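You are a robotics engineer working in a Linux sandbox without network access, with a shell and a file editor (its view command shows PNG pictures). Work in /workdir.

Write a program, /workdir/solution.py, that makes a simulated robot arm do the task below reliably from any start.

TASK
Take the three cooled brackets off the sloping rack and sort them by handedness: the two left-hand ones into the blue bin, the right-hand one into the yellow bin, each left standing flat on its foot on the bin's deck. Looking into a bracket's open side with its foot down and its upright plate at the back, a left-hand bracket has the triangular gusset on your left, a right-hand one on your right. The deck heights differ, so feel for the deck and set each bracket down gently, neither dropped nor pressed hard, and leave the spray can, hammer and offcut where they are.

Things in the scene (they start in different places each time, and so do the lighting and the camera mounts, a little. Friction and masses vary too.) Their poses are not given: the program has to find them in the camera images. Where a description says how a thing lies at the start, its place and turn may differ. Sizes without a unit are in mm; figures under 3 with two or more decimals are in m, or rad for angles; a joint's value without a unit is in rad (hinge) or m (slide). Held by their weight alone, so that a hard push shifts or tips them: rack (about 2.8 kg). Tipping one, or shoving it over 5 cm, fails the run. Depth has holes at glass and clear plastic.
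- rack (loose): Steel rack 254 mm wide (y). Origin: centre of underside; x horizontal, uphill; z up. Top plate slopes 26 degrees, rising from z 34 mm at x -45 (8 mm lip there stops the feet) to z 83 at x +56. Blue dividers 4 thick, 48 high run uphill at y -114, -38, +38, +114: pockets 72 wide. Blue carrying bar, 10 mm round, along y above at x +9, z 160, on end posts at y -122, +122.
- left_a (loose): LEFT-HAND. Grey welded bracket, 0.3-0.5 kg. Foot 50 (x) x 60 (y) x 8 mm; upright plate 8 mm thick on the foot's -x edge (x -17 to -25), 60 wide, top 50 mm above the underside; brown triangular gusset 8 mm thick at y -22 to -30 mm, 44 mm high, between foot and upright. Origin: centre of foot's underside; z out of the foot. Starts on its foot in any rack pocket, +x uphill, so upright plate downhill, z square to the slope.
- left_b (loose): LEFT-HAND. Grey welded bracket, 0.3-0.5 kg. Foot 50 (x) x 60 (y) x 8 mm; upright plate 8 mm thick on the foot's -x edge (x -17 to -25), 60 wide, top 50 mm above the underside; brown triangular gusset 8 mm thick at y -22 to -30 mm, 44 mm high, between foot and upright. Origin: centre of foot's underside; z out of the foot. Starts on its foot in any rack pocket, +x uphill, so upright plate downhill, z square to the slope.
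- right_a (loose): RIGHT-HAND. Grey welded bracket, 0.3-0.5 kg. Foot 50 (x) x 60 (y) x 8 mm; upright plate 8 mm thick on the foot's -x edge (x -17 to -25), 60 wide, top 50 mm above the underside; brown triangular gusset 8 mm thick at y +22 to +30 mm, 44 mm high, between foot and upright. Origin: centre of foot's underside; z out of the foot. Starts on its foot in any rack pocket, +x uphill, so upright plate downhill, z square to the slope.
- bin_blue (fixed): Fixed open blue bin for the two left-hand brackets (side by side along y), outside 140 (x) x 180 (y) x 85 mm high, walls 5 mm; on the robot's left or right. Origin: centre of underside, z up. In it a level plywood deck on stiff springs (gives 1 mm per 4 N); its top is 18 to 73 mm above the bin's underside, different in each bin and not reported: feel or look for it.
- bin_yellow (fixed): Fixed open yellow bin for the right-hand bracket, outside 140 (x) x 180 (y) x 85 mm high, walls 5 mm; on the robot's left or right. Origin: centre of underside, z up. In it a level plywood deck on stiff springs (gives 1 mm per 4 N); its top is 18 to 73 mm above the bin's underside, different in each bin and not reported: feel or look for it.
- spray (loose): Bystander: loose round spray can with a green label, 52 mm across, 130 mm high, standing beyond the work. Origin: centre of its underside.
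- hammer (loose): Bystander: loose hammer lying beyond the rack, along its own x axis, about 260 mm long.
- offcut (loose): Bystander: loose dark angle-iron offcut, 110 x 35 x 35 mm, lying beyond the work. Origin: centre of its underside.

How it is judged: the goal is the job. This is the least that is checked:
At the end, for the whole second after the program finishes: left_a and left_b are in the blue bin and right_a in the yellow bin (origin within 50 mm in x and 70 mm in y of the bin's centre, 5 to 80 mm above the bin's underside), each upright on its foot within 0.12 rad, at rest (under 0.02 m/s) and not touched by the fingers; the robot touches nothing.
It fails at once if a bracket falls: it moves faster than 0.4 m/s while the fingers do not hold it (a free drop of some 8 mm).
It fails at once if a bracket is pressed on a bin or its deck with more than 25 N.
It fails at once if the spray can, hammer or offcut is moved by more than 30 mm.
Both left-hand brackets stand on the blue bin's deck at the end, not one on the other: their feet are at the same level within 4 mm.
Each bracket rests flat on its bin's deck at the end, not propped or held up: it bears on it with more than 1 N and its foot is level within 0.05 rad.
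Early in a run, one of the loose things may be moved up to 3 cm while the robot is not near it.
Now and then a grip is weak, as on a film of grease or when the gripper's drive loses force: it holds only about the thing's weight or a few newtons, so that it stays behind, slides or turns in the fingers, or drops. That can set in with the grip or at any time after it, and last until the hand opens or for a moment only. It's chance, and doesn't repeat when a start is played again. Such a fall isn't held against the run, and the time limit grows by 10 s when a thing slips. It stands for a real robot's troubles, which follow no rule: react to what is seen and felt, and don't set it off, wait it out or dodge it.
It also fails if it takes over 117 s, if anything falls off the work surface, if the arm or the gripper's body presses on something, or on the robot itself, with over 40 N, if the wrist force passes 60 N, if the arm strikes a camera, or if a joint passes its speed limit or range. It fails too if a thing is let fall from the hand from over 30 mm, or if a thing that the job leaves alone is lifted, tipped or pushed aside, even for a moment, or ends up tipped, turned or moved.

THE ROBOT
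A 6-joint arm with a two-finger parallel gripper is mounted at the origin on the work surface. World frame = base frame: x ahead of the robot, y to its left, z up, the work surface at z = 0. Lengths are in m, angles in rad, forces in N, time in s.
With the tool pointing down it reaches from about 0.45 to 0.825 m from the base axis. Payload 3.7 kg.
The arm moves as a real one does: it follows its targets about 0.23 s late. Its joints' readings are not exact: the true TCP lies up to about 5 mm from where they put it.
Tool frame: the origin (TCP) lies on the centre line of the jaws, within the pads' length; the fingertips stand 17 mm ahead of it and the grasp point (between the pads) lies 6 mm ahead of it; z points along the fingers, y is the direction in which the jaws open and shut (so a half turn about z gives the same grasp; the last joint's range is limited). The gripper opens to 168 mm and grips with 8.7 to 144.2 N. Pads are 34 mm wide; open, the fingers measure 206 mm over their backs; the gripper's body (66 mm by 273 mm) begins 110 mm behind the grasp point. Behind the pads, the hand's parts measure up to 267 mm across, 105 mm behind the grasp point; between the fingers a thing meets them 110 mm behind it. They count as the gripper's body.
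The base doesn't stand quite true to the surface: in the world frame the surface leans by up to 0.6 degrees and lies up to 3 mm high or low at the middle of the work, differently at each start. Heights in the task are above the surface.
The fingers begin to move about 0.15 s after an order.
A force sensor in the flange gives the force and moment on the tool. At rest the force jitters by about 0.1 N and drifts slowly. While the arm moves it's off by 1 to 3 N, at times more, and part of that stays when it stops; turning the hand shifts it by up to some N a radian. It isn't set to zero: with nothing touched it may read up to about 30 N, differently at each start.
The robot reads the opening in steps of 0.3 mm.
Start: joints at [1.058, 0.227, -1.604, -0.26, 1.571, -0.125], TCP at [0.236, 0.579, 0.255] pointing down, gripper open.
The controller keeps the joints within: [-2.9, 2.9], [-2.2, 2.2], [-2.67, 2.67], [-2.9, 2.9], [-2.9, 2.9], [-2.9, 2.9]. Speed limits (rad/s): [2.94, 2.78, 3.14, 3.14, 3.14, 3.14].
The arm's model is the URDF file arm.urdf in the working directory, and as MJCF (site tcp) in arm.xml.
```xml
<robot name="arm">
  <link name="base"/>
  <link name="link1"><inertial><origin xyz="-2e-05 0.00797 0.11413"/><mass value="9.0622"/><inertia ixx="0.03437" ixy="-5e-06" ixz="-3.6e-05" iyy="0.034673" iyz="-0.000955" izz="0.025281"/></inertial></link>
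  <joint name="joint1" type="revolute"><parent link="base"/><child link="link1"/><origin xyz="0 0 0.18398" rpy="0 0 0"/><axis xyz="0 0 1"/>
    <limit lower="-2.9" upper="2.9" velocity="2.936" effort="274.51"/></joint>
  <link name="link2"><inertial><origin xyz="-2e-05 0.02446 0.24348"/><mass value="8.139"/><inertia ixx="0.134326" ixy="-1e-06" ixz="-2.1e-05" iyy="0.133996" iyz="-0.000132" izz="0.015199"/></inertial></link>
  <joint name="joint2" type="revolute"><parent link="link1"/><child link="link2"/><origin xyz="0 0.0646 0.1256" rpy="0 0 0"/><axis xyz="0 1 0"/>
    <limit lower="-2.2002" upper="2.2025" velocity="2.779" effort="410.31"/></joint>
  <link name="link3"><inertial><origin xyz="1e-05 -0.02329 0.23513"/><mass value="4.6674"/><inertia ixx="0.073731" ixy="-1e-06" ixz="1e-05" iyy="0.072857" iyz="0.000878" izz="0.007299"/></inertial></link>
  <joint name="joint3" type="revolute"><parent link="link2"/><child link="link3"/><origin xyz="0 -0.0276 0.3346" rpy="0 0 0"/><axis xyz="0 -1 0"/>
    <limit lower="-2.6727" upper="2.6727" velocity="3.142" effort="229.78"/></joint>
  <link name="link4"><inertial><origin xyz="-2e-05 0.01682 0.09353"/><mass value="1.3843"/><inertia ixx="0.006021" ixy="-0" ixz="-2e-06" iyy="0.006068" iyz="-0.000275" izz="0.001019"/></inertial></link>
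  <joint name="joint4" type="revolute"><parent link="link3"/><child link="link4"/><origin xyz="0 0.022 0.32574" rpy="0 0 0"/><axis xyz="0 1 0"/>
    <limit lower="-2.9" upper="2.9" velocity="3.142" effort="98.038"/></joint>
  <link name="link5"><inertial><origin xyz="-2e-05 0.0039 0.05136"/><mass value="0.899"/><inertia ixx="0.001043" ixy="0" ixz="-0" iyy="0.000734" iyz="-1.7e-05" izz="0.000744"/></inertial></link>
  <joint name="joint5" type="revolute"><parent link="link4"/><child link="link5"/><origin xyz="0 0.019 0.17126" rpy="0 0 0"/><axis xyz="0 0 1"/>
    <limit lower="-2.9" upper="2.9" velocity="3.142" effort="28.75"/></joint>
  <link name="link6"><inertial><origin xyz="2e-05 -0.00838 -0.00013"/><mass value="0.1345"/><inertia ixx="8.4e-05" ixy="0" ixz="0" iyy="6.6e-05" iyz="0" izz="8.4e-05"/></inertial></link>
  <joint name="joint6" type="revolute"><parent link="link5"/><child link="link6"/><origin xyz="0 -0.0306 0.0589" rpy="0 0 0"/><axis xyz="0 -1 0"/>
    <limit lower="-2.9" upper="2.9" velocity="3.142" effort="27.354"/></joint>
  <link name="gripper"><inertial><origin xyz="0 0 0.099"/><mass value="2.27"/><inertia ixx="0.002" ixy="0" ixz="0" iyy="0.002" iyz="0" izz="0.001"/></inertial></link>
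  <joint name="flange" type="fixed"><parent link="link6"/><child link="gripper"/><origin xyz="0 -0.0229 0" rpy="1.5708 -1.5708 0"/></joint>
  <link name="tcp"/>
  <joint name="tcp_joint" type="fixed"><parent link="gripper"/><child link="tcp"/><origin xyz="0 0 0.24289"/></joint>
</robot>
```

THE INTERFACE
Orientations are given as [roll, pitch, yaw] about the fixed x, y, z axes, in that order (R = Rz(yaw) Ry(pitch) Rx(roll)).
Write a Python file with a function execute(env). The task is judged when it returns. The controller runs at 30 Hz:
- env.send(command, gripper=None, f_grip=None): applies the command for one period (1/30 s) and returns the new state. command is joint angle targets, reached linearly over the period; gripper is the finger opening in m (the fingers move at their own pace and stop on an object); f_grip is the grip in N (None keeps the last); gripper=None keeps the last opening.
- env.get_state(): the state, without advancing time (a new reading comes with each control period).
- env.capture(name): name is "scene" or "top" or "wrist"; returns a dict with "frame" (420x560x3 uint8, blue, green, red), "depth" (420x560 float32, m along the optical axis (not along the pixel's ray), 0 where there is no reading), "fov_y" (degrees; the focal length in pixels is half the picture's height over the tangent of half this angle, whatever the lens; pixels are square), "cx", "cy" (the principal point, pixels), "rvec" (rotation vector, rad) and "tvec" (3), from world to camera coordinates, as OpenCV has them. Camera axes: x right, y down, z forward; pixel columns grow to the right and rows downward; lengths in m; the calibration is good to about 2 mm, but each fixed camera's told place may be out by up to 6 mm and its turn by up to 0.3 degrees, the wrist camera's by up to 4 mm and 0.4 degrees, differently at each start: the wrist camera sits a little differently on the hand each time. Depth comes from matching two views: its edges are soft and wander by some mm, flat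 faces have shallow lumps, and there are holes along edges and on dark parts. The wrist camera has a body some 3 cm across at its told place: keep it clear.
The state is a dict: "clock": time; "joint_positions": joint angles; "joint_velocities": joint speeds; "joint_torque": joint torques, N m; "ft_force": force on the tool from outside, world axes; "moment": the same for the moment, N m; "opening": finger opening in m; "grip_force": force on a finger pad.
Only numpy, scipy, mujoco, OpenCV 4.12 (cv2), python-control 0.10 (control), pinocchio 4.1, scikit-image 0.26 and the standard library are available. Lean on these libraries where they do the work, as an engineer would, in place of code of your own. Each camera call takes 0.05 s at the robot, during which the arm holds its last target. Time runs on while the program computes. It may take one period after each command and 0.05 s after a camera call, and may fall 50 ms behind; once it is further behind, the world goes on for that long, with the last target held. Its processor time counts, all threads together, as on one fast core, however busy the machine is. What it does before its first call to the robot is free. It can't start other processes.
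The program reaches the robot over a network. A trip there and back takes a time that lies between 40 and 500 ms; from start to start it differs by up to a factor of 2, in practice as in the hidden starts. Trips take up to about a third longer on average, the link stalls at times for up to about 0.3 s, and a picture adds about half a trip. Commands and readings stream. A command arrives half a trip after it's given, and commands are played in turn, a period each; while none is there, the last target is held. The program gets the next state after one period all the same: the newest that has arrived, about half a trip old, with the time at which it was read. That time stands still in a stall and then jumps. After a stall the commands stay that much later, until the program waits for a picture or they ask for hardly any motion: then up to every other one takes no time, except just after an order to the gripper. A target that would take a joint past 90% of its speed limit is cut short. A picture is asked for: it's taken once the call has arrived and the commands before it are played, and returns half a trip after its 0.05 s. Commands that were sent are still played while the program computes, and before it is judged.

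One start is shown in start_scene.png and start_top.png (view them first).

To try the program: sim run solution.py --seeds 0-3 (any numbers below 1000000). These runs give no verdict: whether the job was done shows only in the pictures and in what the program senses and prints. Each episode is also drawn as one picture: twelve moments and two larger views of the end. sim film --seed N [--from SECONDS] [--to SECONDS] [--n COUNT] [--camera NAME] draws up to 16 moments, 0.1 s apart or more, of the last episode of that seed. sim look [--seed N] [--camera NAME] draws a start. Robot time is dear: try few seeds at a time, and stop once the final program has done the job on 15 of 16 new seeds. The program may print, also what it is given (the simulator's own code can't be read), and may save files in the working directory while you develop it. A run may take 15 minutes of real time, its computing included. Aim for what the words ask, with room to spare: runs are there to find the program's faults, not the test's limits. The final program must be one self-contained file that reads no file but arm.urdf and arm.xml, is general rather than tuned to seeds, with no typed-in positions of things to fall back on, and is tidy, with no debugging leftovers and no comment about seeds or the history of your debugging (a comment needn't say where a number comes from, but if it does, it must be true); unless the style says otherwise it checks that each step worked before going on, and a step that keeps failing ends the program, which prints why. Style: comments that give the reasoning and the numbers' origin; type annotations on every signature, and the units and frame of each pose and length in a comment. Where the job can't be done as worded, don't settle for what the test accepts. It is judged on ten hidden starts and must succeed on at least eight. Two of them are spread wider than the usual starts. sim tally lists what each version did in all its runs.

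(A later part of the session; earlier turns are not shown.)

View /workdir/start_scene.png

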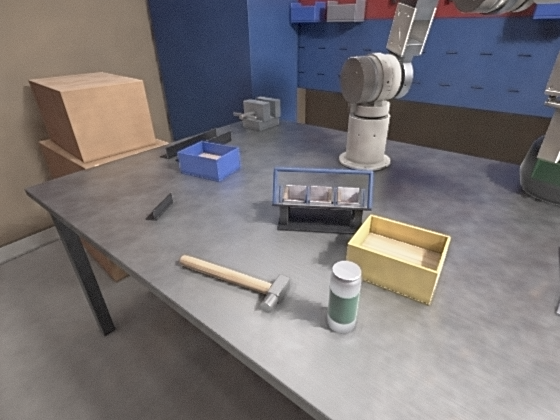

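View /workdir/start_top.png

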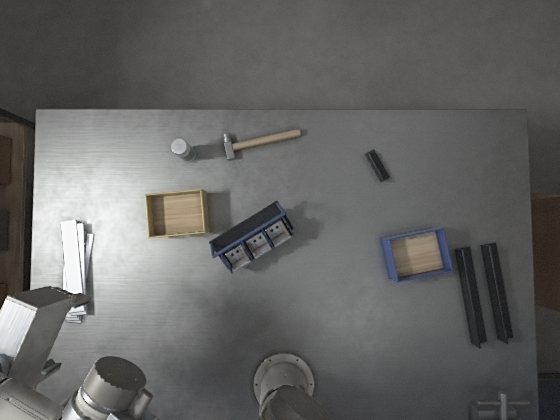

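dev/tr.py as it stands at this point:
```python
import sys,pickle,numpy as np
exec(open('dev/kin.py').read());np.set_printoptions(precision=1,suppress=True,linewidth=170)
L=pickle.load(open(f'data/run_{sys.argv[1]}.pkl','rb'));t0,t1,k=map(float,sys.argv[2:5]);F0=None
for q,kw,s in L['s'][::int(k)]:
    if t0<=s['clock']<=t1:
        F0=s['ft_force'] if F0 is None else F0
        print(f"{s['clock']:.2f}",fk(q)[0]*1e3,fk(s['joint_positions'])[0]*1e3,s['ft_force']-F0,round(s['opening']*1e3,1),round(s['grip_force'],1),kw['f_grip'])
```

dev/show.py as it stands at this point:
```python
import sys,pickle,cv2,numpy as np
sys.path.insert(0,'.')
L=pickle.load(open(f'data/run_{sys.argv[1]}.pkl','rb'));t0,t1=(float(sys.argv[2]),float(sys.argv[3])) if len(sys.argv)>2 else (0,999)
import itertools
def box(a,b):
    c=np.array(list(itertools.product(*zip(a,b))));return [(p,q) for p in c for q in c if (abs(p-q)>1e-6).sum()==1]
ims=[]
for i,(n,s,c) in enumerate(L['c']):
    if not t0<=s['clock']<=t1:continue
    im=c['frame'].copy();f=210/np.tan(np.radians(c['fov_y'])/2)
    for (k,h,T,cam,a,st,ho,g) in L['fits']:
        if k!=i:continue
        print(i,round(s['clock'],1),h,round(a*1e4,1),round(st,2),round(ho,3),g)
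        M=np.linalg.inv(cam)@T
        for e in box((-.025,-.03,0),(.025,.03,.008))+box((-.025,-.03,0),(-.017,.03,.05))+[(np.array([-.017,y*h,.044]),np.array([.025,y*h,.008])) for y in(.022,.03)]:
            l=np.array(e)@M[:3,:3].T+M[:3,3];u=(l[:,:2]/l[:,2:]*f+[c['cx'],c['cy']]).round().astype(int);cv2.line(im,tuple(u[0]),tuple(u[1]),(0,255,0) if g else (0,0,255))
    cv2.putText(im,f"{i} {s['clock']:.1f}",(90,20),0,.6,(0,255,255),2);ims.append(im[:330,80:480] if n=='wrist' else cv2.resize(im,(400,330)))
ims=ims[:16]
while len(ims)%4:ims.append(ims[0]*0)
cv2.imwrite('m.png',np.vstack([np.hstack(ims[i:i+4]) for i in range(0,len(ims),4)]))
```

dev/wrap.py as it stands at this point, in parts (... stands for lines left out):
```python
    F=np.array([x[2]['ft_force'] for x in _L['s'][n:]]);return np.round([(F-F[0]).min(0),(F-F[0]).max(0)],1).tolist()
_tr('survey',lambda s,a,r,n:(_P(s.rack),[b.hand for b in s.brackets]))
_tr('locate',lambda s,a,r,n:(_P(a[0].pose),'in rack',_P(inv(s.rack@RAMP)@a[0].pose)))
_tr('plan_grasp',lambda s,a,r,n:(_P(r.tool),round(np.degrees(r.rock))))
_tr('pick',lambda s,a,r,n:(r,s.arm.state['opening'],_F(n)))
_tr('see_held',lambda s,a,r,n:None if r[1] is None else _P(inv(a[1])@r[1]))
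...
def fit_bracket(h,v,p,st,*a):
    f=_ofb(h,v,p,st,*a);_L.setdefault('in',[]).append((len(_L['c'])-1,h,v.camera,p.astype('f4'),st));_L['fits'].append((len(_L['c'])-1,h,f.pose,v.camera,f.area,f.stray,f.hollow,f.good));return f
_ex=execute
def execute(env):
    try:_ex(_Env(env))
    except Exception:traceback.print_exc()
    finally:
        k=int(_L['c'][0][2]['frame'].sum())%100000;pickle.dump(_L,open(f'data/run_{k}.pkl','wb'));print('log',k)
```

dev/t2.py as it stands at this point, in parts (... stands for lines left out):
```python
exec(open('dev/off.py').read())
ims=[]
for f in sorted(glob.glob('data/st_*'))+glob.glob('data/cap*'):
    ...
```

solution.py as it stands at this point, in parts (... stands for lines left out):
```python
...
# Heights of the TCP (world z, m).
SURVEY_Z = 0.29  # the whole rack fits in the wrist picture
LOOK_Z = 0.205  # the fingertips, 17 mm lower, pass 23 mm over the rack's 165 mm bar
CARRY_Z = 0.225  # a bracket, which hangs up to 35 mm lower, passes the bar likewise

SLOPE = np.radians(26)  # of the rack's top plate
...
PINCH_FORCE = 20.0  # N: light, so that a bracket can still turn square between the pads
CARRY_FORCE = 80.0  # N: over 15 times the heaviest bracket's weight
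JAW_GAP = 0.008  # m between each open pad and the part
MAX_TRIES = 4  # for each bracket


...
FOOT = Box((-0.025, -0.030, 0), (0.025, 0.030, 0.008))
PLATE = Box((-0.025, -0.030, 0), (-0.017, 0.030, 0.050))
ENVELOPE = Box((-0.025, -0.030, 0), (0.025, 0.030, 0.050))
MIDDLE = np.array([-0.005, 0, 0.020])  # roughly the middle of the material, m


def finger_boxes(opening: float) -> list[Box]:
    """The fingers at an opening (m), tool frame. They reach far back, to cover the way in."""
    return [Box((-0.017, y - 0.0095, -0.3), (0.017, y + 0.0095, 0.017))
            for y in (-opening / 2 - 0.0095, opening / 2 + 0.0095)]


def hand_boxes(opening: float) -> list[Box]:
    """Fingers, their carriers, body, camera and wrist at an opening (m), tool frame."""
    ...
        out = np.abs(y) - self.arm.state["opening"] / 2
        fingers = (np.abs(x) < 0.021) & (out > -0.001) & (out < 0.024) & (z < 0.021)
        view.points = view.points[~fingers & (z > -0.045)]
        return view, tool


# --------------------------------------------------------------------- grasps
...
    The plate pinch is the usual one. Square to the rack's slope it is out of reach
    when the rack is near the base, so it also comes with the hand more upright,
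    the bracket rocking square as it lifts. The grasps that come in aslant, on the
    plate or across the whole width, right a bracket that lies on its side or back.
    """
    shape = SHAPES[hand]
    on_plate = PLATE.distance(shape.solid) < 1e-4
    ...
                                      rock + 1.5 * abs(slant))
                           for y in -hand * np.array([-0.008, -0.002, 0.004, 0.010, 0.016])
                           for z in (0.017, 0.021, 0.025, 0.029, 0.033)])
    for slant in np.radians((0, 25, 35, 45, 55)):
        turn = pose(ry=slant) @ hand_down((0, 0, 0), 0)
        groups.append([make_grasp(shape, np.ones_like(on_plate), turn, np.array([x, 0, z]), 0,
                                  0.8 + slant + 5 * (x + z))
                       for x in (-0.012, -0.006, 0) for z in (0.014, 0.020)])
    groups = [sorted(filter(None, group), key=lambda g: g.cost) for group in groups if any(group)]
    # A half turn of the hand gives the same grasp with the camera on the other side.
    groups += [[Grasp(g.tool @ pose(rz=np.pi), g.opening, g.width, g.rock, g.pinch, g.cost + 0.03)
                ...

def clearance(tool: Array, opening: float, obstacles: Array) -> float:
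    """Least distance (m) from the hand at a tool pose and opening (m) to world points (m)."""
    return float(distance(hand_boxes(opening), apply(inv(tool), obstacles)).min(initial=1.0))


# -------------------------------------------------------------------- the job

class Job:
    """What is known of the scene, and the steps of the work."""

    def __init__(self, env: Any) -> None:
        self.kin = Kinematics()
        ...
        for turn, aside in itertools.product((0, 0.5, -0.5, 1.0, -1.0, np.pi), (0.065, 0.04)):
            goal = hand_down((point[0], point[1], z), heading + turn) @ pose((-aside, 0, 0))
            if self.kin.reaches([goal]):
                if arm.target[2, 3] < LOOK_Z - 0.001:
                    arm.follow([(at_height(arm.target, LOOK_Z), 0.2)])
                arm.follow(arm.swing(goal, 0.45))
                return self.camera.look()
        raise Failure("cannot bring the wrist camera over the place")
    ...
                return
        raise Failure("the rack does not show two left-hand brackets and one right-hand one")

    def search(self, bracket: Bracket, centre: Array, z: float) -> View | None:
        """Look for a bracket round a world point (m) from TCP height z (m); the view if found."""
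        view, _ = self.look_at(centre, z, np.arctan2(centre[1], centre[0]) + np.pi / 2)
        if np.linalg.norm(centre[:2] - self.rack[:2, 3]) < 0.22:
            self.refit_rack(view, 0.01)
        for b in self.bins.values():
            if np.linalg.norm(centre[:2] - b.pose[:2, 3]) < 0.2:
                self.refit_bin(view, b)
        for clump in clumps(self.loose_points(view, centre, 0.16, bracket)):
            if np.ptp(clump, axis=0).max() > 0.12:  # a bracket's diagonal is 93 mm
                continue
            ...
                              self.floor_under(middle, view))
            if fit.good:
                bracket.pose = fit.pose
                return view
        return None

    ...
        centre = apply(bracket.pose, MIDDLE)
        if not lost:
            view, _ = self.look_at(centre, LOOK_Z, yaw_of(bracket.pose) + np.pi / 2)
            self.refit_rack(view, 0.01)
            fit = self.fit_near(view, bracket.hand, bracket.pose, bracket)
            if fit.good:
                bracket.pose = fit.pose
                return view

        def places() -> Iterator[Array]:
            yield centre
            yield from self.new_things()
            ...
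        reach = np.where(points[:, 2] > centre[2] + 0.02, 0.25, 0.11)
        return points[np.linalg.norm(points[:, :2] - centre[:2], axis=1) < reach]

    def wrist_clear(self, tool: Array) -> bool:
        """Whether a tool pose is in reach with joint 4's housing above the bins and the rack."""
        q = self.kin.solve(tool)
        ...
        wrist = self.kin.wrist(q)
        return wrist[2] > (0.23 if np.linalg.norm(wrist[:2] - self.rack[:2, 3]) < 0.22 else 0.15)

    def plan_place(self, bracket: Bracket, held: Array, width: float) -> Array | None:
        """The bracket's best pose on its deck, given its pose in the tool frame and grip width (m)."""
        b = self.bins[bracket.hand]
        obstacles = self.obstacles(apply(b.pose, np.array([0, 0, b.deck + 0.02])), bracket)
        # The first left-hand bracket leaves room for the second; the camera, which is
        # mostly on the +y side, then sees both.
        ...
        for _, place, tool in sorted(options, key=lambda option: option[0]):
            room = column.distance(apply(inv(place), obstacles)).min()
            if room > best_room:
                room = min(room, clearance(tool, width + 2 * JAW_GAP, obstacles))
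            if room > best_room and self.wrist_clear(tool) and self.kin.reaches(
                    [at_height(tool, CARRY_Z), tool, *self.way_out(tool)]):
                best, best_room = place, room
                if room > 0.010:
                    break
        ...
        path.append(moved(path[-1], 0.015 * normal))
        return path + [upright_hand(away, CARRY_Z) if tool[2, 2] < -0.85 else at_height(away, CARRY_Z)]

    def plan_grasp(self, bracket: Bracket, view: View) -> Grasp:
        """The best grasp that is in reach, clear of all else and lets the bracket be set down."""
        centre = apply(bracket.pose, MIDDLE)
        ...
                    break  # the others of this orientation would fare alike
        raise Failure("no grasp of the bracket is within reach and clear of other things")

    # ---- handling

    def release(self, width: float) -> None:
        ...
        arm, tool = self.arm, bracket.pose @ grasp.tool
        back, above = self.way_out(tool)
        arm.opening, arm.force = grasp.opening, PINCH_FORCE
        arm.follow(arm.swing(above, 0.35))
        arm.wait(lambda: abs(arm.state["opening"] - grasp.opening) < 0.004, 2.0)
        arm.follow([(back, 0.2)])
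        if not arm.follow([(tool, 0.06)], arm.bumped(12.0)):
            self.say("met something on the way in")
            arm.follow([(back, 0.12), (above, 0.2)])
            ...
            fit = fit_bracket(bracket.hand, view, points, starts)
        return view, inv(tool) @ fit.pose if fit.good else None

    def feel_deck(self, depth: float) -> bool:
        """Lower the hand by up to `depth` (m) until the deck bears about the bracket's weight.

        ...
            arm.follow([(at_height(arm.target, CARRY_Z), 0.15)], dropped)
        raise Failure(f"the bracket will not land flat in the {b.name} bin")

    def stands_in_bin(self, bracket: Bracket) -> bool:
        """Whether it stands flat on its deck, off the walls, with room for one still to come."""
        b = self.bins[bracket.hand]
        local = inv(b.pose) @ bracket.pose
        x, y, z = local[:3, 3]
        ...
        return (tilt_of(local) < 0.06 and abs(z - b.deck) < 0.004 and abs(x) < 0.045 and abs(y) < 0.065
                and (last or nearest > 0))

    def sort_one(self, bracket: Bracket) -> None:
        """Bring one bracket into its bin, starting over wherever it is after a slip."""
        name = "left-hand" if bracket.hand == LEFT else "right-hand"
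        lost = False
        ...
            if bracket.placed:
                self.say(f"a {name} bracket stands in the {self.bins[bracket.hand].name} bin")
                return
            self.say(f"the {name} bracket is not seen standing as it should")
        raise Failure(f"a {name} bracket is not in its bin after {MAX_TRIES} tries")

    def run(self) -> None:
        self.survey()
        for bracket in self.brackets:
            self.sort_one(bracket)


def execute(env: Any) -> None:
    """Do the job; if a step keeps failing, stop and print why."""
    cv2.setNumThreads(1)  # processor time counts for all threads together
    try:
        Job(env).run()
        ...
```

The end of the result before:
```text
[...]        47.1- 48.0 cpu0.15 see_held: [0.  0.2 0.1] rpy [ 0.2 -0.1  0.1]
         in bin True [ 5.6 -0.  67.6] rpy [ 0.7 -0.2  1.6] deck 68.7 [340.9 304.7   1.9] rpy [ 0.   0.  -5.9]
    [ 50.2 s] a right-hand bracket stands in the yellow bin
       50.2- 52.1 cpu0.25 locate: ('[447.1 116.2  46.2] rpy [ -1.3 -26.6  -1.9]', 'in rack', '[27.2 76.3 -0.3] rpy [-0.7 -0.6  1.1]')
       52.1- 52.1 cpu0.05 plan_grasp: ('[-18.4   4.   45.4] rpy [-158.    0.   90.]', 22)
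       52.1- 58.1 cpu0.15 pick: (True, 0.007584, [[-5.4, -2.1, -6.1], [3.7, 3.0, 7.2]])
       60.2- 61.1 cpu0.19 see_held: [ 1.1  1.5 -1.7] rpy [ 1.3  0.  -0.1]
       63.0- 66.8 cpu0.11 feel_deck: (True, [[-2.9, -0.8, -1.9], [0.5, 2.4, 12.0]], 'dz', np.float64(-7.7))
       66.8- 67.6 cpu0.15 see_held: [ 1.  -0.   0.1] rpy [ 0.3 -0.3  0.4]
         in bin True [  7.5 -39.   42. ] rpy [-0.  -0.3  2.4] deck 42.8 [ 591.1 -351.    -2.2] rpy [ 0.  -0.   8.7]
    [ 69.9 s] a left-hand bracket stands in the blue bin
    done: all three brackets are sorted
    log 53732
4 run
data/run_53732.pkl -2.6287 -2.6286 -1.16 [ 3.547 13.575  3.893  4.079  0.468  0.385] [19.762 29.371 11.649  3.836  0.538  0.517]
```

```bash
cd /workdir; python3 dev/tr.py 53732 27.3 29.8 4; echo; python3 dev/tr.py 19247 65.5 68.3 4; echo; python3 dev/tr.py 76286 15.6 19 4; python3 dev/show.py 11411 11 20; cp m.png a.png; python3 dev/show.py 19247 14 35; cp m.png b.png; python3 dev/show.py 76286 14 24;python3 -c "
import cv2,numpy as np
cv2.imwrite('m.png',np.vstack([cv2.imread(k+'.png') for k in 'abm']))"
```

View /workdir/m.png

```text
27.34 [404.2  36.7  81.3] [403.7  36.2  99.2] [0. 0. 0.] 31.0 0.0 20.0
27.51 [404.2  36.7  81.3] [403.7  36.2  89.5] [-0.6 -0.2  0.3] 31.0 0.0 20.0
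27.63 [404.2  36.7  81.3] [403.4  36.4  84.1] [ 0.  -0.3 -0.3] 31.0 0.0 20.0
27.75 [404.2  36.7  81.3] [403.7  36.6  82.2] [-0.6 -0.9  0.2] 31.0 0.0 20.0
27.86 [404.2  36.7  81.3] [404.3  36.6  82.1] [-0.1 -0.9  0.9] 31.0 0.0 20.0
28.02 [404.2  36.7  81.3] [404.5  36.7  82. ] [-0.1 -0.9  0.6] 26.5 0.0 20.0
28.13 [404.2  36.7  81.3] [404.5  36.7  81.8] [-0.7 -1.6  3.7] 14.2 18.2 20.0
28.30 [404.3  36.7  81.5] [404.5  36.7  81.8] [-5.6 -1.2  9. ] 14.2 18.8 20.0
28.43 [405.   36.7  83.3] [404.5  36.7  81.8] [-4.  -0.3  5.9] 14.5 11.5 20.0
28.56 [406.7  36.5  87.5] [404.6  36.7  81.8] [-4.  -0.6  5.9] 14.5 11.5 20.0
28.69 [408.9  36.4  92.4] [404.6  36.7  81.8] [-4.1 -0.6  6.1] 14.5 11.5 20.0
28.84 [411.5  36.2  97. ] [404.4  36.7  81.9] [ 1.2 -0.7  4.9] 14.2 11.4 20.0
28.94 [414.3  36.  101.4] [404.4  36.8  83.1] [-3.8 -1.   3.3] 13.9 11.4 20.0
29.09 [415.6  35.9 105.9] [406.   36.7  87.1] [-5.6  0.2  3.3] 12.6 11.5 20.0
29.18 [414.2  36.  110.7] [407.4  36.6  90.1] [-5.4 -0.3  2.8] 11.7 11.5 20.0
29.38 [412.   36.1 115.2] [411.2  36.3  96.9] [-5.  -0.5  3.2] 9.5 11.5 20.0
29.49 [410.7  36.2 118. ] [413.1  36.2 100.6] [-5.1  0.2  3.2] 8.5 11.4 20.0
29.59 [410.4  36.2 118.6] [414.4  36.1 104.4] [-0.1 -1.   0.3] 2.2 0.0 20.0
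29.73 [410.4  36.2 118.8] [413.6  36.2 109.1] [ 0.  -1.1 -0.6] 0.3 0.0 80.0

65.55 [575.3  51.9  65.6] [566.8  56.8  85.5] [0. 0. 0.] 24.0 0.0 20.0
65.68 [575.3  51.9  65.4] [569.8  55.1  78.6] [-0.4 -0.9 -1.2] 24.0 0.0 20.0
65.82 [575.3  51.9  65.4] [572.3  53.5  72. ] [ 0.6  0.6 -1.2] 24.0 0.0 20.0
65.95 [575.3  51.9  65.4] [573.9  52.4  67.4] [ 0.2  0.3 -1.1] 24.0 0.0 20.0
66.03 [575.3  51.9  65.4] [574.5  52.2  66.3] [-0.2 -0.1 -1. ] 24.0 0.0 20.0
66.22 [575.3  51.9  65.4] [575.4  52.1  66.3] [-0.2  0.4 -0.7] 24.0 0.0 20.0
66.35 [575.3  51.9  65.4] [575.5  52.   66.1] [-0.1  0.1 -1.1] 10.7 0.0 20.0
66.45 [575.3  51.9  65.5] [575.6  52.   66.1] [-4.6  2.2  4.1] 7.9 19.9 20.0
66.57 [574.8  52.2  66.6] [575.6  52.   66.1] [0.4 0.5 0.5] 7.9 20.0 20.0
66.72 [573.4  53.2  70.3] [575.7  51.9  65.9] [0.7 0.  1.2] 7.9 20.0 20.0
66.88 [571.5  54.4  74.9] [575.6  51.9  65.9] [1.2 0.4 1.2] 7.9 20.0 20.0
67.00 [570.1  55.2  78. ] [575.6  51.9  65.9] [ 3.4 -1.4 -1. ] 7.9 20.0 20.0
67.15 [569.8  55.4  78.9] [574.4  51.8  68. ] [ 3.6 -2.5 -1.7] 7.9 20.0 20.0
67.27 [569.8  55.4  78.9] [573.   52.9  71.6] [ 2.7 -2.3 -1.8] 7.9 20.0 80.0
67.39 [569.9  55.5  81.4] [571.8  54.3  75.5] [ 2.7 -1.9 -1.6] 7.9 20.0 80.0
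67.55 [570.2  55.8  92. ] [570.7  55.2  78.3] [ 3.7 -1.8 -1.2] 7.9 21.7 80.0
67.63 [569.8  56.1 108.5] [570.4  55.2  78.7] [ 4.6 -2.2 -0.4] 7.9 21.7 80.0
67.82 [569.3  56.4 125.7] [569.3  55.3  78.9] [ 4.8 -2.9  0.3] 7.9 21.7 80.0
67.95 [568.7  56.8 143.4] [567.3  56.1  81.2] [ 2.8 -1.8 -2.1] 8.2 21.7 80.0
68.08 [568.2  57.1 161.8] [567.4  57.2  91.9] [-1.9  1.6 -4.3] 7.9 21.7 80.0
68.16 [567.6  57.5 181.2] [567.8  57.6 100.6] [-0.9  0.4 -4.7] 7.6 21.7 80.0

15.69 [404.7 312.5 188.4] [403.8 313.8 224.5] [0. 0. 0.] 7.9 50.4 80.0
15.82 [404.4 312.3 166. ] [404.6 313.4 223.7] [ 0.5 -0.3  0.9] 7.9 50.4 80.0
15.97 [404.2 312.2 159.6] [404.9 313.8 213.6] [-1.1  0.5  2.6] 7.9 50.4 80.0
16.09 [404.2 312.2 159.4] [404.9 314.3 193.8] [-1.2  2.4  1.4] 7.9 50.4 80.0
16.19 [404.2 312.2 157.9] [403.7 313.4 176.8] [-0.2 -1.3 -1.6] 7.9 50.4 80.0
16.33 [404.3 312.2 151.1] [403.1 312.3 163.5] [-0.7 -0.  -2.7] 7.9 50.4 80.0
16.49 [404.3 312.2 140.8] [404.4 312.6 161.4] [-0.1  0.4  0.1] 7.9 50.4 80.0
16.57 [404.3 312.2 130.1] [404.8 312.7 160.7] [0.3 0.6 0.2] 7.9 50.4 80.0
16.77 [404.3 312.2 119.4] [404.8 312.6 152.5] [ 0.1 -0.5 -0.7] 7.9 50.4 80.0
16.88 [404.3 312.2 108.8] [404.4 312.4 143.8] [-0.2  0.8  0.4] 7.9 50.4 80.0
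17.02 [404.3 312.2  98.1] [404.2 312.3 132.7] [-0.9 -1.3 -0.8] 7.9 50.4 80.0
17.05 [404.2 312.2  89.2] [404.2 312.3 130.7] [-0.8 -0.7 -0.3] 7.9 50.4 80.0
17.25 [404.2 312.2  85.5] [404.7 312.5 115.6] [-0.4  0.6  3.6] 12.0 0.0 80.0
17.41 [404.2 312.2  85.2] [403.9 312.  105.9] [-0.2  1.1  2.3] 12.0 0.0 80.0
17.56 [404.2 312.2  85.2] [405.  312.7 100.1] [0.8 0.4 3.3] 10.1 0.0 80.0
17.66 [404.2 312.2  85.2] [404.5 312.4  93.9] [-1.7  1.6  6.7] 1.6 2.4 80.0
17.82 [404.2 312.2  85.2] [405.4 312.9  88.8] [-6.  -1.4 25.1] 0.3 12.2 80.0
17.97 [404.2 312.2  85.2] [406.1 313.3  88. ] [-6.  -2.9 28.3] 0.3 13.6 80.0
18.10 [404.2 312.2  85.2] [406.3 313.4  87.8] [-5.9 -3.2 28.8] 0.3 13.9 80.0
18.22 [404.2 312.2  85.2] [406.3 313.5  87.8] [-6.4 -2.8 28.9] 0.3 14.0 80.0
18.34 [404.2 312.2  85.2] [406.4 313.5  87.7] [-6.6 -3.  29.1] 0.3 14.0 80.0
18.50 [404.2 312.2  85.2] [406.4 313.5  87.7] [-6.5 -3.2 29.3] 0.3 14.0 80.0
18.63 [404.2 312.2  85.2] [406.4 313.5  87.7] [-6.3 -3.  29.1] 0.3 14.0 80.0
18.74 [404.2 312.2  85.2] [406.4 313.5  87.7] [-6.4 -3.2 29.1] 0.3 14.0 80.0
18.90 [404.2 312.2  85.2] [406.4 313.5  87.7] [-6.2 -2.9 29.2] 0.3 14.0 80.0
4 13.3 -1 18.7 0.09 0.0 True
5 15.0 -1 23.8 0.05 0.0 True
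4 15.9 -1 8.1 0.03 0.005 True
5 17.5 -1 11.1 0.04 0.0 True
6 28.2 -1 11.3 0.0 0.0 True
7 34.6 -1 11.8 0.01 0.0 True
4 15.1 -1 14.0 0.01 0.0 True
5 21.7 -1 21.7 0.07 0.002 True
6 23.2 -1 22.9 0.06 0.0 True
```

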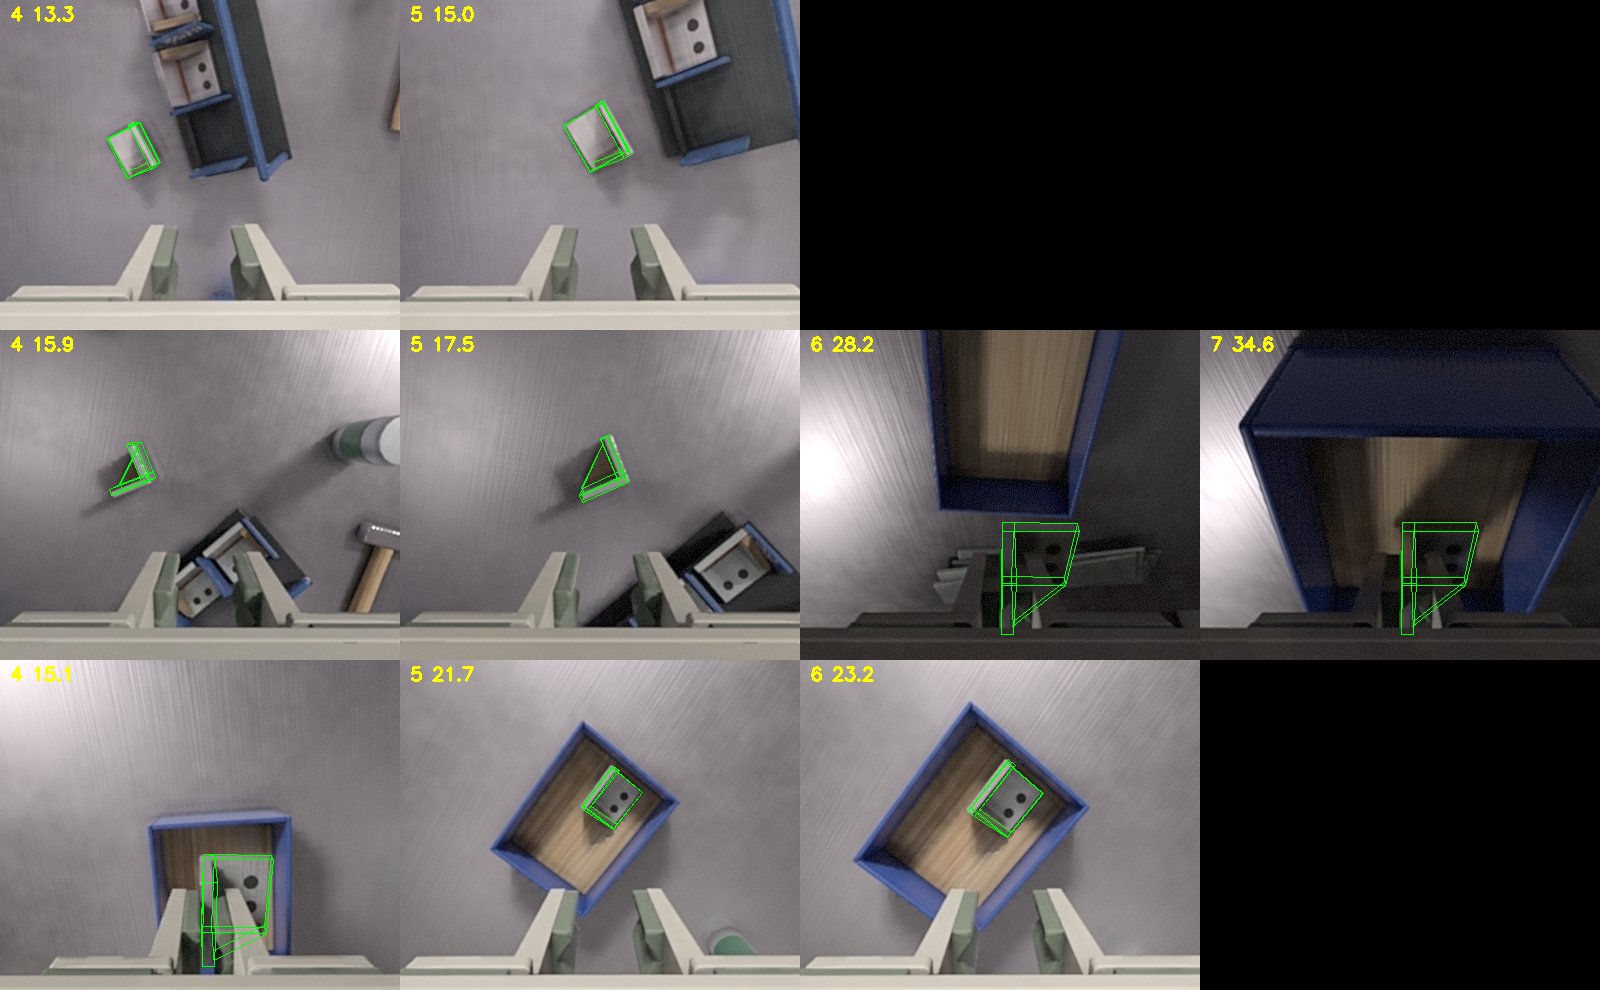

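```bash
cd /workdir; cat > dev/p.py <<'E'
exec(open('dev/ed.py').read())
sub("CARRY_Z = 0.225  # a bracket, which hangs up to 35 mm lower, passes the bar likewise","CARRY_Z = 0.230  # a bracket hangs 35 mm lower, or 65 mm if it has all but slid out")
sub("JAW_GAP =","FULL_FORCE = 140.0  # N: nearly all the gripper has, for a grip that is felt to weaken\nJAW_GAP =")
sub("MAX_TRIES = 4","MAX_TRIES = 5")
sub("MIDDLE = np.array([-0.005, 0, 0.020])  # roughly the middle of the material, m\n",'''MIDDLE = np.array([-0.005, 0, 0.020])  # roughly the middle of the material, m
# The half turn about the corner's diagonal that puts the foot where the plate was.
SWAP = about((-0.025, 0, 0), pose(ry=-np.pi / 2) @ pose(rx=np.pi))
# Ways to rest on a level floor at z = 0: on the foot, on the back, on either side.
# Each is turned so that it is righted about x: the hand tilts best about the
# line from the base, along which x will be laid.
RESTS = [pose(), pose((0, 0.020, 0.025), ry=-np.pi / 2, rz=np.pi / 2),
         pose((0, 0.020, 0.030), rx=np.pi / 2), pose((0, -0.020, 0.030), rx=-np.pi / 2)]
''')
between("    for slant in np.radians((0, 25, 35","    groups = [sorted(filter",'''    on_foot = FOOT.distance(shape.solid) < 1e-4
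    for slant in np.radians((0, -20, 20, -45, 45)):
        turn = pin.SE3(SWAP[:3, :3], np.zeros(3)).homogeneous @ pose(rx=slant) @ hand_down((0, 0, 0), np.pi / 2)
        groups.append([make_grasp(shape, on_foot, turn, np.array([x, y, 0.004]), 0, 1.0 + abs(slant))
                       for y in -hand * np.array([-0.002, 0.004, 0.010]) for x in (-0.004, 0.004)])
    for slant in np.radians((0, 25, 35, 45, 55, 70, 90, 120)):
        turn = pose(ry=slant) @ hand_down((0, 0, 0), 0)
        groups.append([make_grasp(shape, np.ones_like(on_plate), turn, np.array([x, 0, z]), 0,
                                  0.8 + slant + 5 * (x + z))
                       for x in (-0.012, -0.006, 0) for z in (0.014, 0.020)])
''')
sub('''plate or across the whole width, right a bracket that lies on its side or back.
''','''plate or across the whole width, right a bracket that lies on its side or back;
    those on the foot serve to move it to where that can be done.
''')
sub('''    return float(distance(hand_boxes(opening), apply(inv(tool), obstacles)).min(initial=1.0))
''','''    return float(distance(hand_boxes(opening), apply(inv(tool), obstacles)).min(initial=1.0))


def lowest(tool: Array, opening: float) -> float:
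    """World height (m) of the hand's lowest corner at a tool pose and opening (m)."""
    up = tool[2, :3]
    return tool[2, 3] + min(np.minimum(up * box.low, up * box.high).sum() for box in hand_boxes(opening))
''')
between("    def search(","        for clump in clumps",'''    def refit_near(self, view: View, centre: Array) -> None:
        """Refit the rack and the bins where they are close to a world point (m) in view."""
        if np.linalg.norm(centre[:2] - self.rack[:2, 3]) < 0.22:
            self.refit_rack(view, 0.01)
        for b in self.bins.values():
            if np.linalg.norm(centre[:2] - b.pose[:2, 3]) < 0.16:
                self.refit_bin(view, b)

    def refit_bracket(self, view: View, bracket: Bracket) -> bool:
        """Refit a bracket; whether it is seen about where it was."""
        fit = self.fit_near(view, bracket.hand, bracket.pose, bracket)
        if fit.good:
            bracket.pose = fit.pose
        return fit.good

    def search(self, bracket: Bracket, centre: Array, z: float) -> View | None:
        """Look for a bracket round a world point (m) from TCP height z (m); the view if found."""
        view, _ = self.look_at(centre, z, np.arctan2(centre[1], centre[0]) + np.pi / 2)
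        self.refit_near(view, centre)
        for other in self.brackets:  # the fall may have nudged them
            if other is not bracket and np.linalg.norm(other.pose[:2, 3] - centre[:2]) < 0.12:
                self.refit_bracket(view, other)
''')
between("            self.refit_rack(view, 0.01)\n            fit = self.fit_near","        def places()",'''            self.refit_near(view, centre)
            if self.refit_bracket(view, bracket):
                return view

''')
sub('''                if arm.target[2, 3] < LOOK_Z - 0.001:
                    arm.follow([(at_height(arm.target, LOOK_Z), 0.2)])
''','')
between("    def wrist_clear(","    def plan_place",'''    def workable(self, tool: Array) -> bool:
        """Whether a tool pose is in reach, at most 60 degrees aslant, with the arm above all things."""
        q = self.kin.solve(tool) if tool[2, 2] < -0.5 else None
        if q is None:
            return False
        wrist = self.kin.wrist(q)  # its housing is some 0.05 m in radius
        return wrist[2] > (0.23 if np.linalg.norm(wrist[:2] - self.rack[:2, 3]) < 0.22 else 0.15)

    def can_release(self, tool: Array, opening: float, floor: float) -> bool:
        """Whether the hand can come down to a tool pose over a floor (world z, m), open (m) and leave."""
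        return (lowest(tool, opening) > floor + 0.003 and self.workable(tool)
                and self.kin.reaches([at_height(tool, CARRY_Z), tool, *self.way_out(tool)]))

''')
sub('''        b = self.bins[bracket.hand]
        obstacles = self.obstacles(''','''        b, opening = self.bins[bracket.hand], width + 2 * JAW_GAP
        if held[2, 2] > -0.5:  # the hand would lie more than 60 degrees aslant
            return None
        obstacles = self.obstacles(''')
between("                room = min(room, clearance(tool, width","                best, best_room = place, room",'''                room = min(room, clearance(tool, opening, obstacles))
            if room > best_room and self.can_release(tool, opening, place[2, 3]):
''')
between("    def plan_grasp(","    # ---- handling",'''    def grasps(self, bracket: Bracket, obstacles: Array, floor: float) -> Iterator[Grasp]:
        """The grasps in reach and clear of world points (m) and a floor (world z, m), best first."""
        tight = []
        for group in GRASPS[bracket.hand]:
            tool = bracket.pose @ group[0].tool
            if not self.workable(tool):
                continue
            close = obstacles[distance(hand_boxes(group[0].opening), apply(inv(tool), obstacles)) < 0.035]
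            best, best_room = None, 0.003
            for grasp in group:
                tool = bracket.pose @ grasp.tool
                room = min(clearance(tool, grasp.opening, close), lowest(tool, grasp.opening) - floor)
                if room > best_room:
                    best, best_room = grasp, room
                if room > 0.007:
                    break
            if best is not None:
                tool = bracket.pose @ best.tool
                if self.kin.reaches([*self.way_out(tool)[::-1], tool, *self.lift_path(bracket, best)]):
                    if best_room > 0.007:
                        yield best
                    else:
                        tight.append((best_room, best))
        yield from (grasp for _, grasp in sorted(tight, key=lambda entry: -entry[0]))

    def resting_places(self) -> Iterator[Array]:
        """Bracket poses on the two freest spots of the table where the hand tilts with ease."""
        heights = self.first_heights
        room = ndimage.distance_transform_edt(heights.grid < 0.018) * heights.CELL
        radius = np.linalg.norm(heights.xy, axis=2)
        room[(radius < 0.47) | (radius > 0.68) | (heights.xy[..., 0] < 0.5 * radius)] = 0
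        for _ in range(2):
            spot = heights.xy[np.unravel_index(room.argmax(), room.shape)]
            if room.max() > 0.075:  # half a bracket's diagonal, and 3 cm for a thing that was shifted
                for rest, turn in itertools.product(RESTS, (0, np.pi)):
                    yield pose((*spot, 0), rz=np.arctan2(spot[1], spot[0]) + turn) @ rest
            room[np.linalg.norm(heights.xy - spot, axis=2) < 0.15] = 0

    def plan_grasp(self, bracket: Bracket, view: View) -> tuple[Grasp, Array | None]:
        """A grasp that takes the bracket to its bin (with None), or else to a resting pose that does."""
        def fits_bin(grasp: Grasp) -> bool:
            return self.plan_place(bracket, grasp.held, grasp.width) is not None

        centre = apply(bracket.pose, MIDDLE)
        seen = view.near(centre, 0.07)
        seen = seen[ENVELOPE.distance(apply(inv(bracket.pose), seen)) > 0.005]
        possible = []
        for grasp in self.grasps(bracket, np.vstack([self.obstacles(centre, bracket), thin(seen, 1500)]),
                                 self.floor_under(centre, view)):
            if fits_bin(grasp):
                return grasp, None
            possible.append(grasp)
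        for rest in self.resting_places():
            around = self.obstacles(apply(rest, MIDDLE), bracket)
            for grasp in possible:
                tool = rest @ inv(grasp.held)
                if self.can_release(tool, grasp.opening, 0.0) and clearance(tool, grasp.opening, around) > 0.015:
                    if any(map(fits_bin, self.grasps(Bracket(bracket.hand, rest), around, 0.0))):
                        return grasp, rest
                    break
        raise Failure("no grasp of the bracket is within reach and clear of other things")

''')
sub('''        arm.follow(arm.swing(above, 0.35))
        arm.wait(lambda: abs(arm.state["opening"] - grasp.opening) < 0.004, 2.0)
        arm.follow([(back, 0.2)])
''','''        arm.follow(arm.swing(above, 0.3) + [(back, 0.2)])
        if not arm.wait(lambda: abs(arm.state["opening"] - grasp.opening) < 0.002, 2.0):
            raise Failure("the fingers do not move as ordered")
''')
between("    def feel_deck(","    def stands_in_bin",'''    def feel_floor(self, expected: float, rigid: bool) -> bool:
        """Lower the hand until the floor bears the bracket; False if none is felt or it drops.

        `expected` is the TCP's world height (m) at which it should touch. The target
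        leads the last reading by 4 mm at most, and by 2.5 mm from a load of 2.5 N on.
        However late the readings come, a deck of 4 N/mm is thus pressed with under
        19 N. Near the `rigid` table the lead is 1 mm.
        """
        arm = self.arm
        arm.settle()
        free, start = arm.mean_force()[2], arm.target
        z, bottom = start[2, 3], expected - 0.020
        for _ in range(round(20.0 / DT)):
            load, height = arm.state["ft_force"][2] - free, arm.tool[2, 3]
            if height < bottom + 0.001 or not arm.holds():
                break
            if load > 7.0:  # well above the 3 N by which the sensor errs in motion
                # Ease off to about 5 N, so that the deck neither throws nor drops it on release.
                arm.follow([(at_height(start, height + min(load - 5.0, 5.0) / DECK_STIFFNESS), 0.03)])
                return True
            lead = 0.004 if load < 2.5 and height > expected + 0.002 else 0.0025
            if rigid and height < expected + 0.006:
                lead = 0.001
            z = min(z, max(z - 0.02 * DT, height - lead, bottom))
            q = self.kin.solve(at_height(start, z), arm.q)
            if q is None:
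                break
            arm.step(q)
        return False

    def set_down(self, bracket: Bracket, grasp: Grasp, rest: Array | None) -> bool:
        """Stand the gripped bracket in its bin, or else in the pose `rest`; False if it fell."""
        arm, b, held = self.arm, self.bins[bracket.hand], grasp.held
        firm = False

        def dropped() -> bool:
            nonlocal firm
            if not arm.holds():
                return True
            bracket.pose = arm.tool @ held
            if arm.state["grip_force"] > 0.9 * CARRY_FORCE:
                firm = True
            elif firm and arm.force == CARRY_FORCE:
                self.say("the grip weakens; squeezing harder")
                arm.force = FULL_FORCE
            return False

        def plan() -> Array:
            place = self.plan_place(bracket, held, grasp.width) if rest is None else rest
            if place is None:
                raise Failure(f"no way to stand the bracket in the {b.name} bin as it is held")
            return place

        for attempt in range(MAX_TRIES):
            hover = at_height(plan() @ inv(held), CARRY_Z + 0.015 * attempt)  # a new view each time
            if dropped() or not arm.follow(arm.swing(hover, 0.35), dropped):
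                return False
            view, seen = self.see_held(bracket, held)
            if dropped():
                return False
            if rest is None and not self.refit_bin(view, b):
                self.say(f"the {b.name} bin is not seen well")
                continue
            held = held if seen is None else seen
            place = plan()
            if rest is not None:
                place = moved(place, (0, 0, self.floor_under(place[:3, 3], view)))
            tool = place @ inv(held)
            # Go by sight only while the fingertips stay above a bracket on the floor: should
            # it slide down or drop on the way, they cannot press on it. Feel from there on.
            top = apply(place, ENVELOPE.fill(1.0))[:, 2].max()
            ready = moved(tool, (0, 0, max(top + 0.001 - lowest(tool, grasp.width), 0.008)))
            legs = arm.swing(at_height(tool, hover[2, 3]), 0.3) + [(moved(ready, (0, 0, 0.02)), 0.2), (ready, 0.1)]
            landed = arm.follow(legs, dropped) and self.feel_floor(tool[2, 3], rest is not None)
            if dropped():
                return False
            if landed:
                _, seen = self.see_held(bracket, held)
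                held = held if seen is None else seen
                bracket.pose = arm.target @ held
                sunk = apply(place, MIDDLE)[2] - apply(bracket.pose, MIDDLE)[2]
                # Tilted by 0.06 rad, one edge of the foot has under 4 mm to settle.
                if tilt_of(bracket.pose @ inv(place)) < 0.06 and abs(sunk) < 0.005:
                    self.release(grasp.width)
                    return True
            self.say("the bracket did not land flat; lifting it again")
            arm.follow([(at_height(arm.target, CARRY_Z), 0.15)], dropped)
        raise Failure("the bracket will not land flat")

''')
between("    def sort_one(","def execute",'''    def sort_one(self, bracket: Bracket) -> None:
        """Bring one bracket into its bin, starting over wherever it is after a slip."""
        arm, name = self.arm, "left-hand" if bracket.hand == LEFT else "right-hand"
        lost = False
        for _ in range(MAX_TRIES):
            arm.opening = 0.030  # narrow, so that the fingers are ready and hide little
            view = self.locate(bracket, lost)
            bracket.placed, lost = self.stands_in_bin(bracket), False
            if not bracket.placed:
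                grasp, rest = self.plan_grasp(bracket, view)
                if not self.pick(bracket, grasp):
                    continue
                if not self.set_down(bracket, grasp, rest):
                    self.say(f"the {name} bracket slipped out of the fingers")
                    arm.follow([(at_height(arm.target, max(arm.target[2, 3], LOOK_Z)), 0.25)])
                    lost = True
                    continue
                if rest is not None:
                    self.say(f"laid the {name} bracket on the table for a better grip")
                    continue
                view, _ = self.camera.look()
                bracket.placed = self.refit_bracket(view, bracket) and self.stands_in_bin(bracket)
            if bracket.placed:
                self.say(f"a {name} bracket stands in the {self.bins[bracket.hand].name} bin")
                for other in self.brackets:  # its neighbour must be seen standing still, or is done again
                    if other.placed and other.hand == bracket.hand and other is not bracket:
                        other.placed = other.checked or (self.refit_bracket(view, other) and self.stands_in_bin(other))
                return
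            self.say(f"the {name} bracket is not seen standing as it should")
        raise Failure(f"a {name} bracket is not in its bin after {MAX_TRIES} tries")

    def run(self) -> None:
        self.survey()
        for bracket in self.brackets:
            self.sort_one(bracket)


''')
between("                for other in self.brackets:  # its neighbour","            self.say(f\"the {name} bracket is not seen","                return view\n")
sub('''    def sort_one(self, bracket: Bracket) -> None:
        """Bring one bracket into its bin, starting over wherever it is after a slip."""''','''    def sort_one(self, bracket: Bracket) -> View:
        """Bring one bracket into its bin, starting over after a slip; the view that shows it there."""''')
sub('''        for bracket in self.brackets:
            self.sort_one(bracket)
''','''        for bracket in self.brackets:
            view = self.sort_one(bracket)
            for other in self.brackets:  # one that was in the bin before must still be seen standing
                if other is not bracket and other.placed and other.hand == bracket.hand:
                    if not (self.refit_bracket(view, other) and self.stands_in_bin(other)):
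                        self.sort_one(other)
''')
E
python3 dev/p.py
sed -i "s/(_P(r.tool),round(np.degrees(r.rock)))/(_P(r[0].tool),round(np.degrees(r[0].rock)),r[1] is not None and _P(r[1]))/; s/feel_deck/feel_floor/" dev/wrap.py
cat > dev/cov2.py <<'E'
exec(open('dev/off.py').read())
print(P(SWAP),apply(SWAP,np.array([[-.021,.01,.04]])),[apply(r,ENVELOPE.fill(1.))[:,2].min().round(4) for r in RESTS],[apply(r,MIDDLE) for r in RESTS])
class V:
    def near(s,c,r):return np.zeros((0,3))
    def over_table(s,p):return p[...,2]
rng=np.random.default_rng(0)
for k in (11411,76286,7204):
  L=pickle.load(open(f'data/run_{k}.pkl','rb'))
  j=Job(Env({'s':L['c'][1][1],'top':L['c'][0][2],'wrist':L['c'][1][2]}));j.bins[RIGHT].deck=.04
  print(k,P(j.rack),[P(r) for r in list(j.resting_places())[::8]])
  for name,where in (('front',j.rack@pose((-.115,0,0))),('bin',j.bins[LEFT].pose@pose((0,.02,.018))),('mid',pose((j.rack[:3,3]+j.bins[LEFT].pose[:3,3])/2*1.0))):
    for ri,r in enumerate(RESTS):
        row=''
        for yaw in np.radians(np.arange(0,360,45)+10):
            b=Bracket(LEFT,where@pose(rz=yaw)@r);t=time.time()
            try:g,rest=j.plan_grasp(b,V());s='D' if rest is None else 'S'
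            except Failure:s='-'
            row+=f' {s}{time.time()-t:.1f}'
        print(name,ri,row)
E
OMP_NUM_THREADS=1 python3 dev/cov2.py
```

```text
import 11.003979682922363 [116, 116]
[-25.   0.  25.] rpy [180. -90.   0.] [[ 0.015 -0.01   0.004]] [np.float64(0.0), np.float64(0.0), np.float64(0.0), np.float64(0.0)] [array([-0.005,  0.   ,  0.02 ]), array([-0.  ,  0.  ,  0.02]), array([-0.005,  0.   ,  0.03 ]), array([-0.005,  0.   ,  0.03 ])]
11411 [530. 120.   0.] rpy [ 0. -0. 21.] ['[ 300. -365.    0.] rpy [  0.    0.  -50.6]', '[ 400. -250.    0.] rpy [  0.   0. -32.]']
front 0  S1.2 D0.0 D0.0 D0.4 D1.0 D0.1 D0.0 D0.2
front 1  -1.8 -1.6 -1.5 -0.8 -1.5 -0.1 -1.5 S0.4
front 2  -0.1 -0.1 S0.6 -0.2 -0.1 S0.4 -0.0 D0.0
front 3  -0.0 -0.0 -0.0 D0.0 -0.1 -0.0 -0.0 -0.1
bin 0  D0.0 D0.0 D0.0 D0.0 D0.0 D0.0 D0.0 D0.0
bin 1  -1.5 -1.4 -1.4 -1.4 -1.4 -1.8 -1.9 -1.7
bin 2  S0.1 -0.0 S0.5 -0.1 S0.1 S0.4 S0.1 -0.1
bin 3  -0.0 -0.0 -0.0 -0.0 -0.0 -0.0 -0.0 -0.0
mid 0  D0.0 D0.1 D0.1 D0.0 D0.0 D0.0 D0.1 D0.0
mid 1  -1.7 S1.0 S0.9 -1.4 -1.4 -1.5 -1.4 -1.6
mid 2  D0.1 S0.1 S0.1 -0.1 -0.1 S0.4 S0.4 D0.1
mid 3  -0.0 -0.0 -0.0 -0.0 -0.0 -0.0 -0.0 -0.1
76286 [ 650. -120.    0.] rpy [  0.   0. -21.] ['[470.  20.   0.] rpy [ 0.  -0.   2.4]', '[425. 520.   0.] rpy [ 0.  -0.  50.7]']
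front 0  D0.3 D0.0 D0.0 D0.1 D0.3 D0.1 D0.0 D0.1
front 1  -0.8 -1.3 -1.1 -1.1 -0.6 -1.2 -1.2 -1.3
front 2  -0.1 -0.1 -0.1 -0.1 -0.1 D0.0 -0.0 S0.2
front 3  D0.0 -0.0 -0.0 -0.0 -0.1 -0.0 -0.0 -0.0
bin 0  D0.0 D0.0 D0.0 D0.0 D0.0 D0.0 D0.0 D0.0
bin 1  -1.2 -1.1 -1.1 -1.3 -1.2 -1.2 -1.2 -1.1
bin 2  D0.0 D0.1 D0.1 -0.0 D0.1 -0.1 -0.1 -0.0
bin 3  -0.0 -0.0 -0.0 -0.0 -0.0 -0.0 -0.0 -0.0
mid 0  D0.0 D0.0 D0.0 D0.0 D0.0 D0.0 D0.0 D0.0
mid 1  -1.2 -1.2 -1.1 -1.2 -1.3 -1.2 -1.0 -1.4
mid 2  S0.2 S0.2 -0.1 D0.0 D0.1 S0.2 -0.0 S0.2
mid 3  -0.0 -0.0 -0.0 -0.0 -0.0 -0.0 -0.0 -0.0
7204 [520. -20.   0.] rpy [ 0. -0.  0.] ['[270. 385.   0.] rpy [ 0. -0. 55.]', '[ 560. -385.    0.] rpy [  0.    0.  -34.5]']
front 0  D0.7 D0.0 D0.0 D0.4 S0.8 D0.2 D0.0 D0.5
front 1  -1.3 -1.3 -1.3 -1.1 -1.2 -0.1 -1.3 -1.1
front 2  -0.1 -0.1 -0.1 -0.2 -0.1 -0.0 -0.0 -0.0
front 3  D0.0 -0.0 -0.0 -0.0 -0.1 -0.0 -0.0 -0.1
bin 0  D0.0 D0.0 D0.0 D0.0 D0.0 D0.0 D0.0 D0.0
bin 1  -1.4 -1.5 -1.5 -1.5 -1.4 -1.4 -1.5 -1.6
bin 2  D0.1 D0.1 -0.1 -0.1 D0.2 -0.1 D0.1 -0.1
bin 3  -0.1 -0.1 -0.0 -0.0 -0.1 -0.1 -0.0 -0.0
mid 0  D0.0 D0.9 S1.3 D1.2 D0.0 D0.1 D0.2 D0.0
mid 1  -1.6 -1.1 -1.2 -1.5 -1.5 -1.1 -1.1 -1.3
mid 2  -0.2 -0.1 -0.1 D0.1 D0.1 S0.2 -0.0 -0.1
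mid 3  -0.0 -0.0 -0.0 -0.0 -0.1 -0.0 -0.0 -0.1
```

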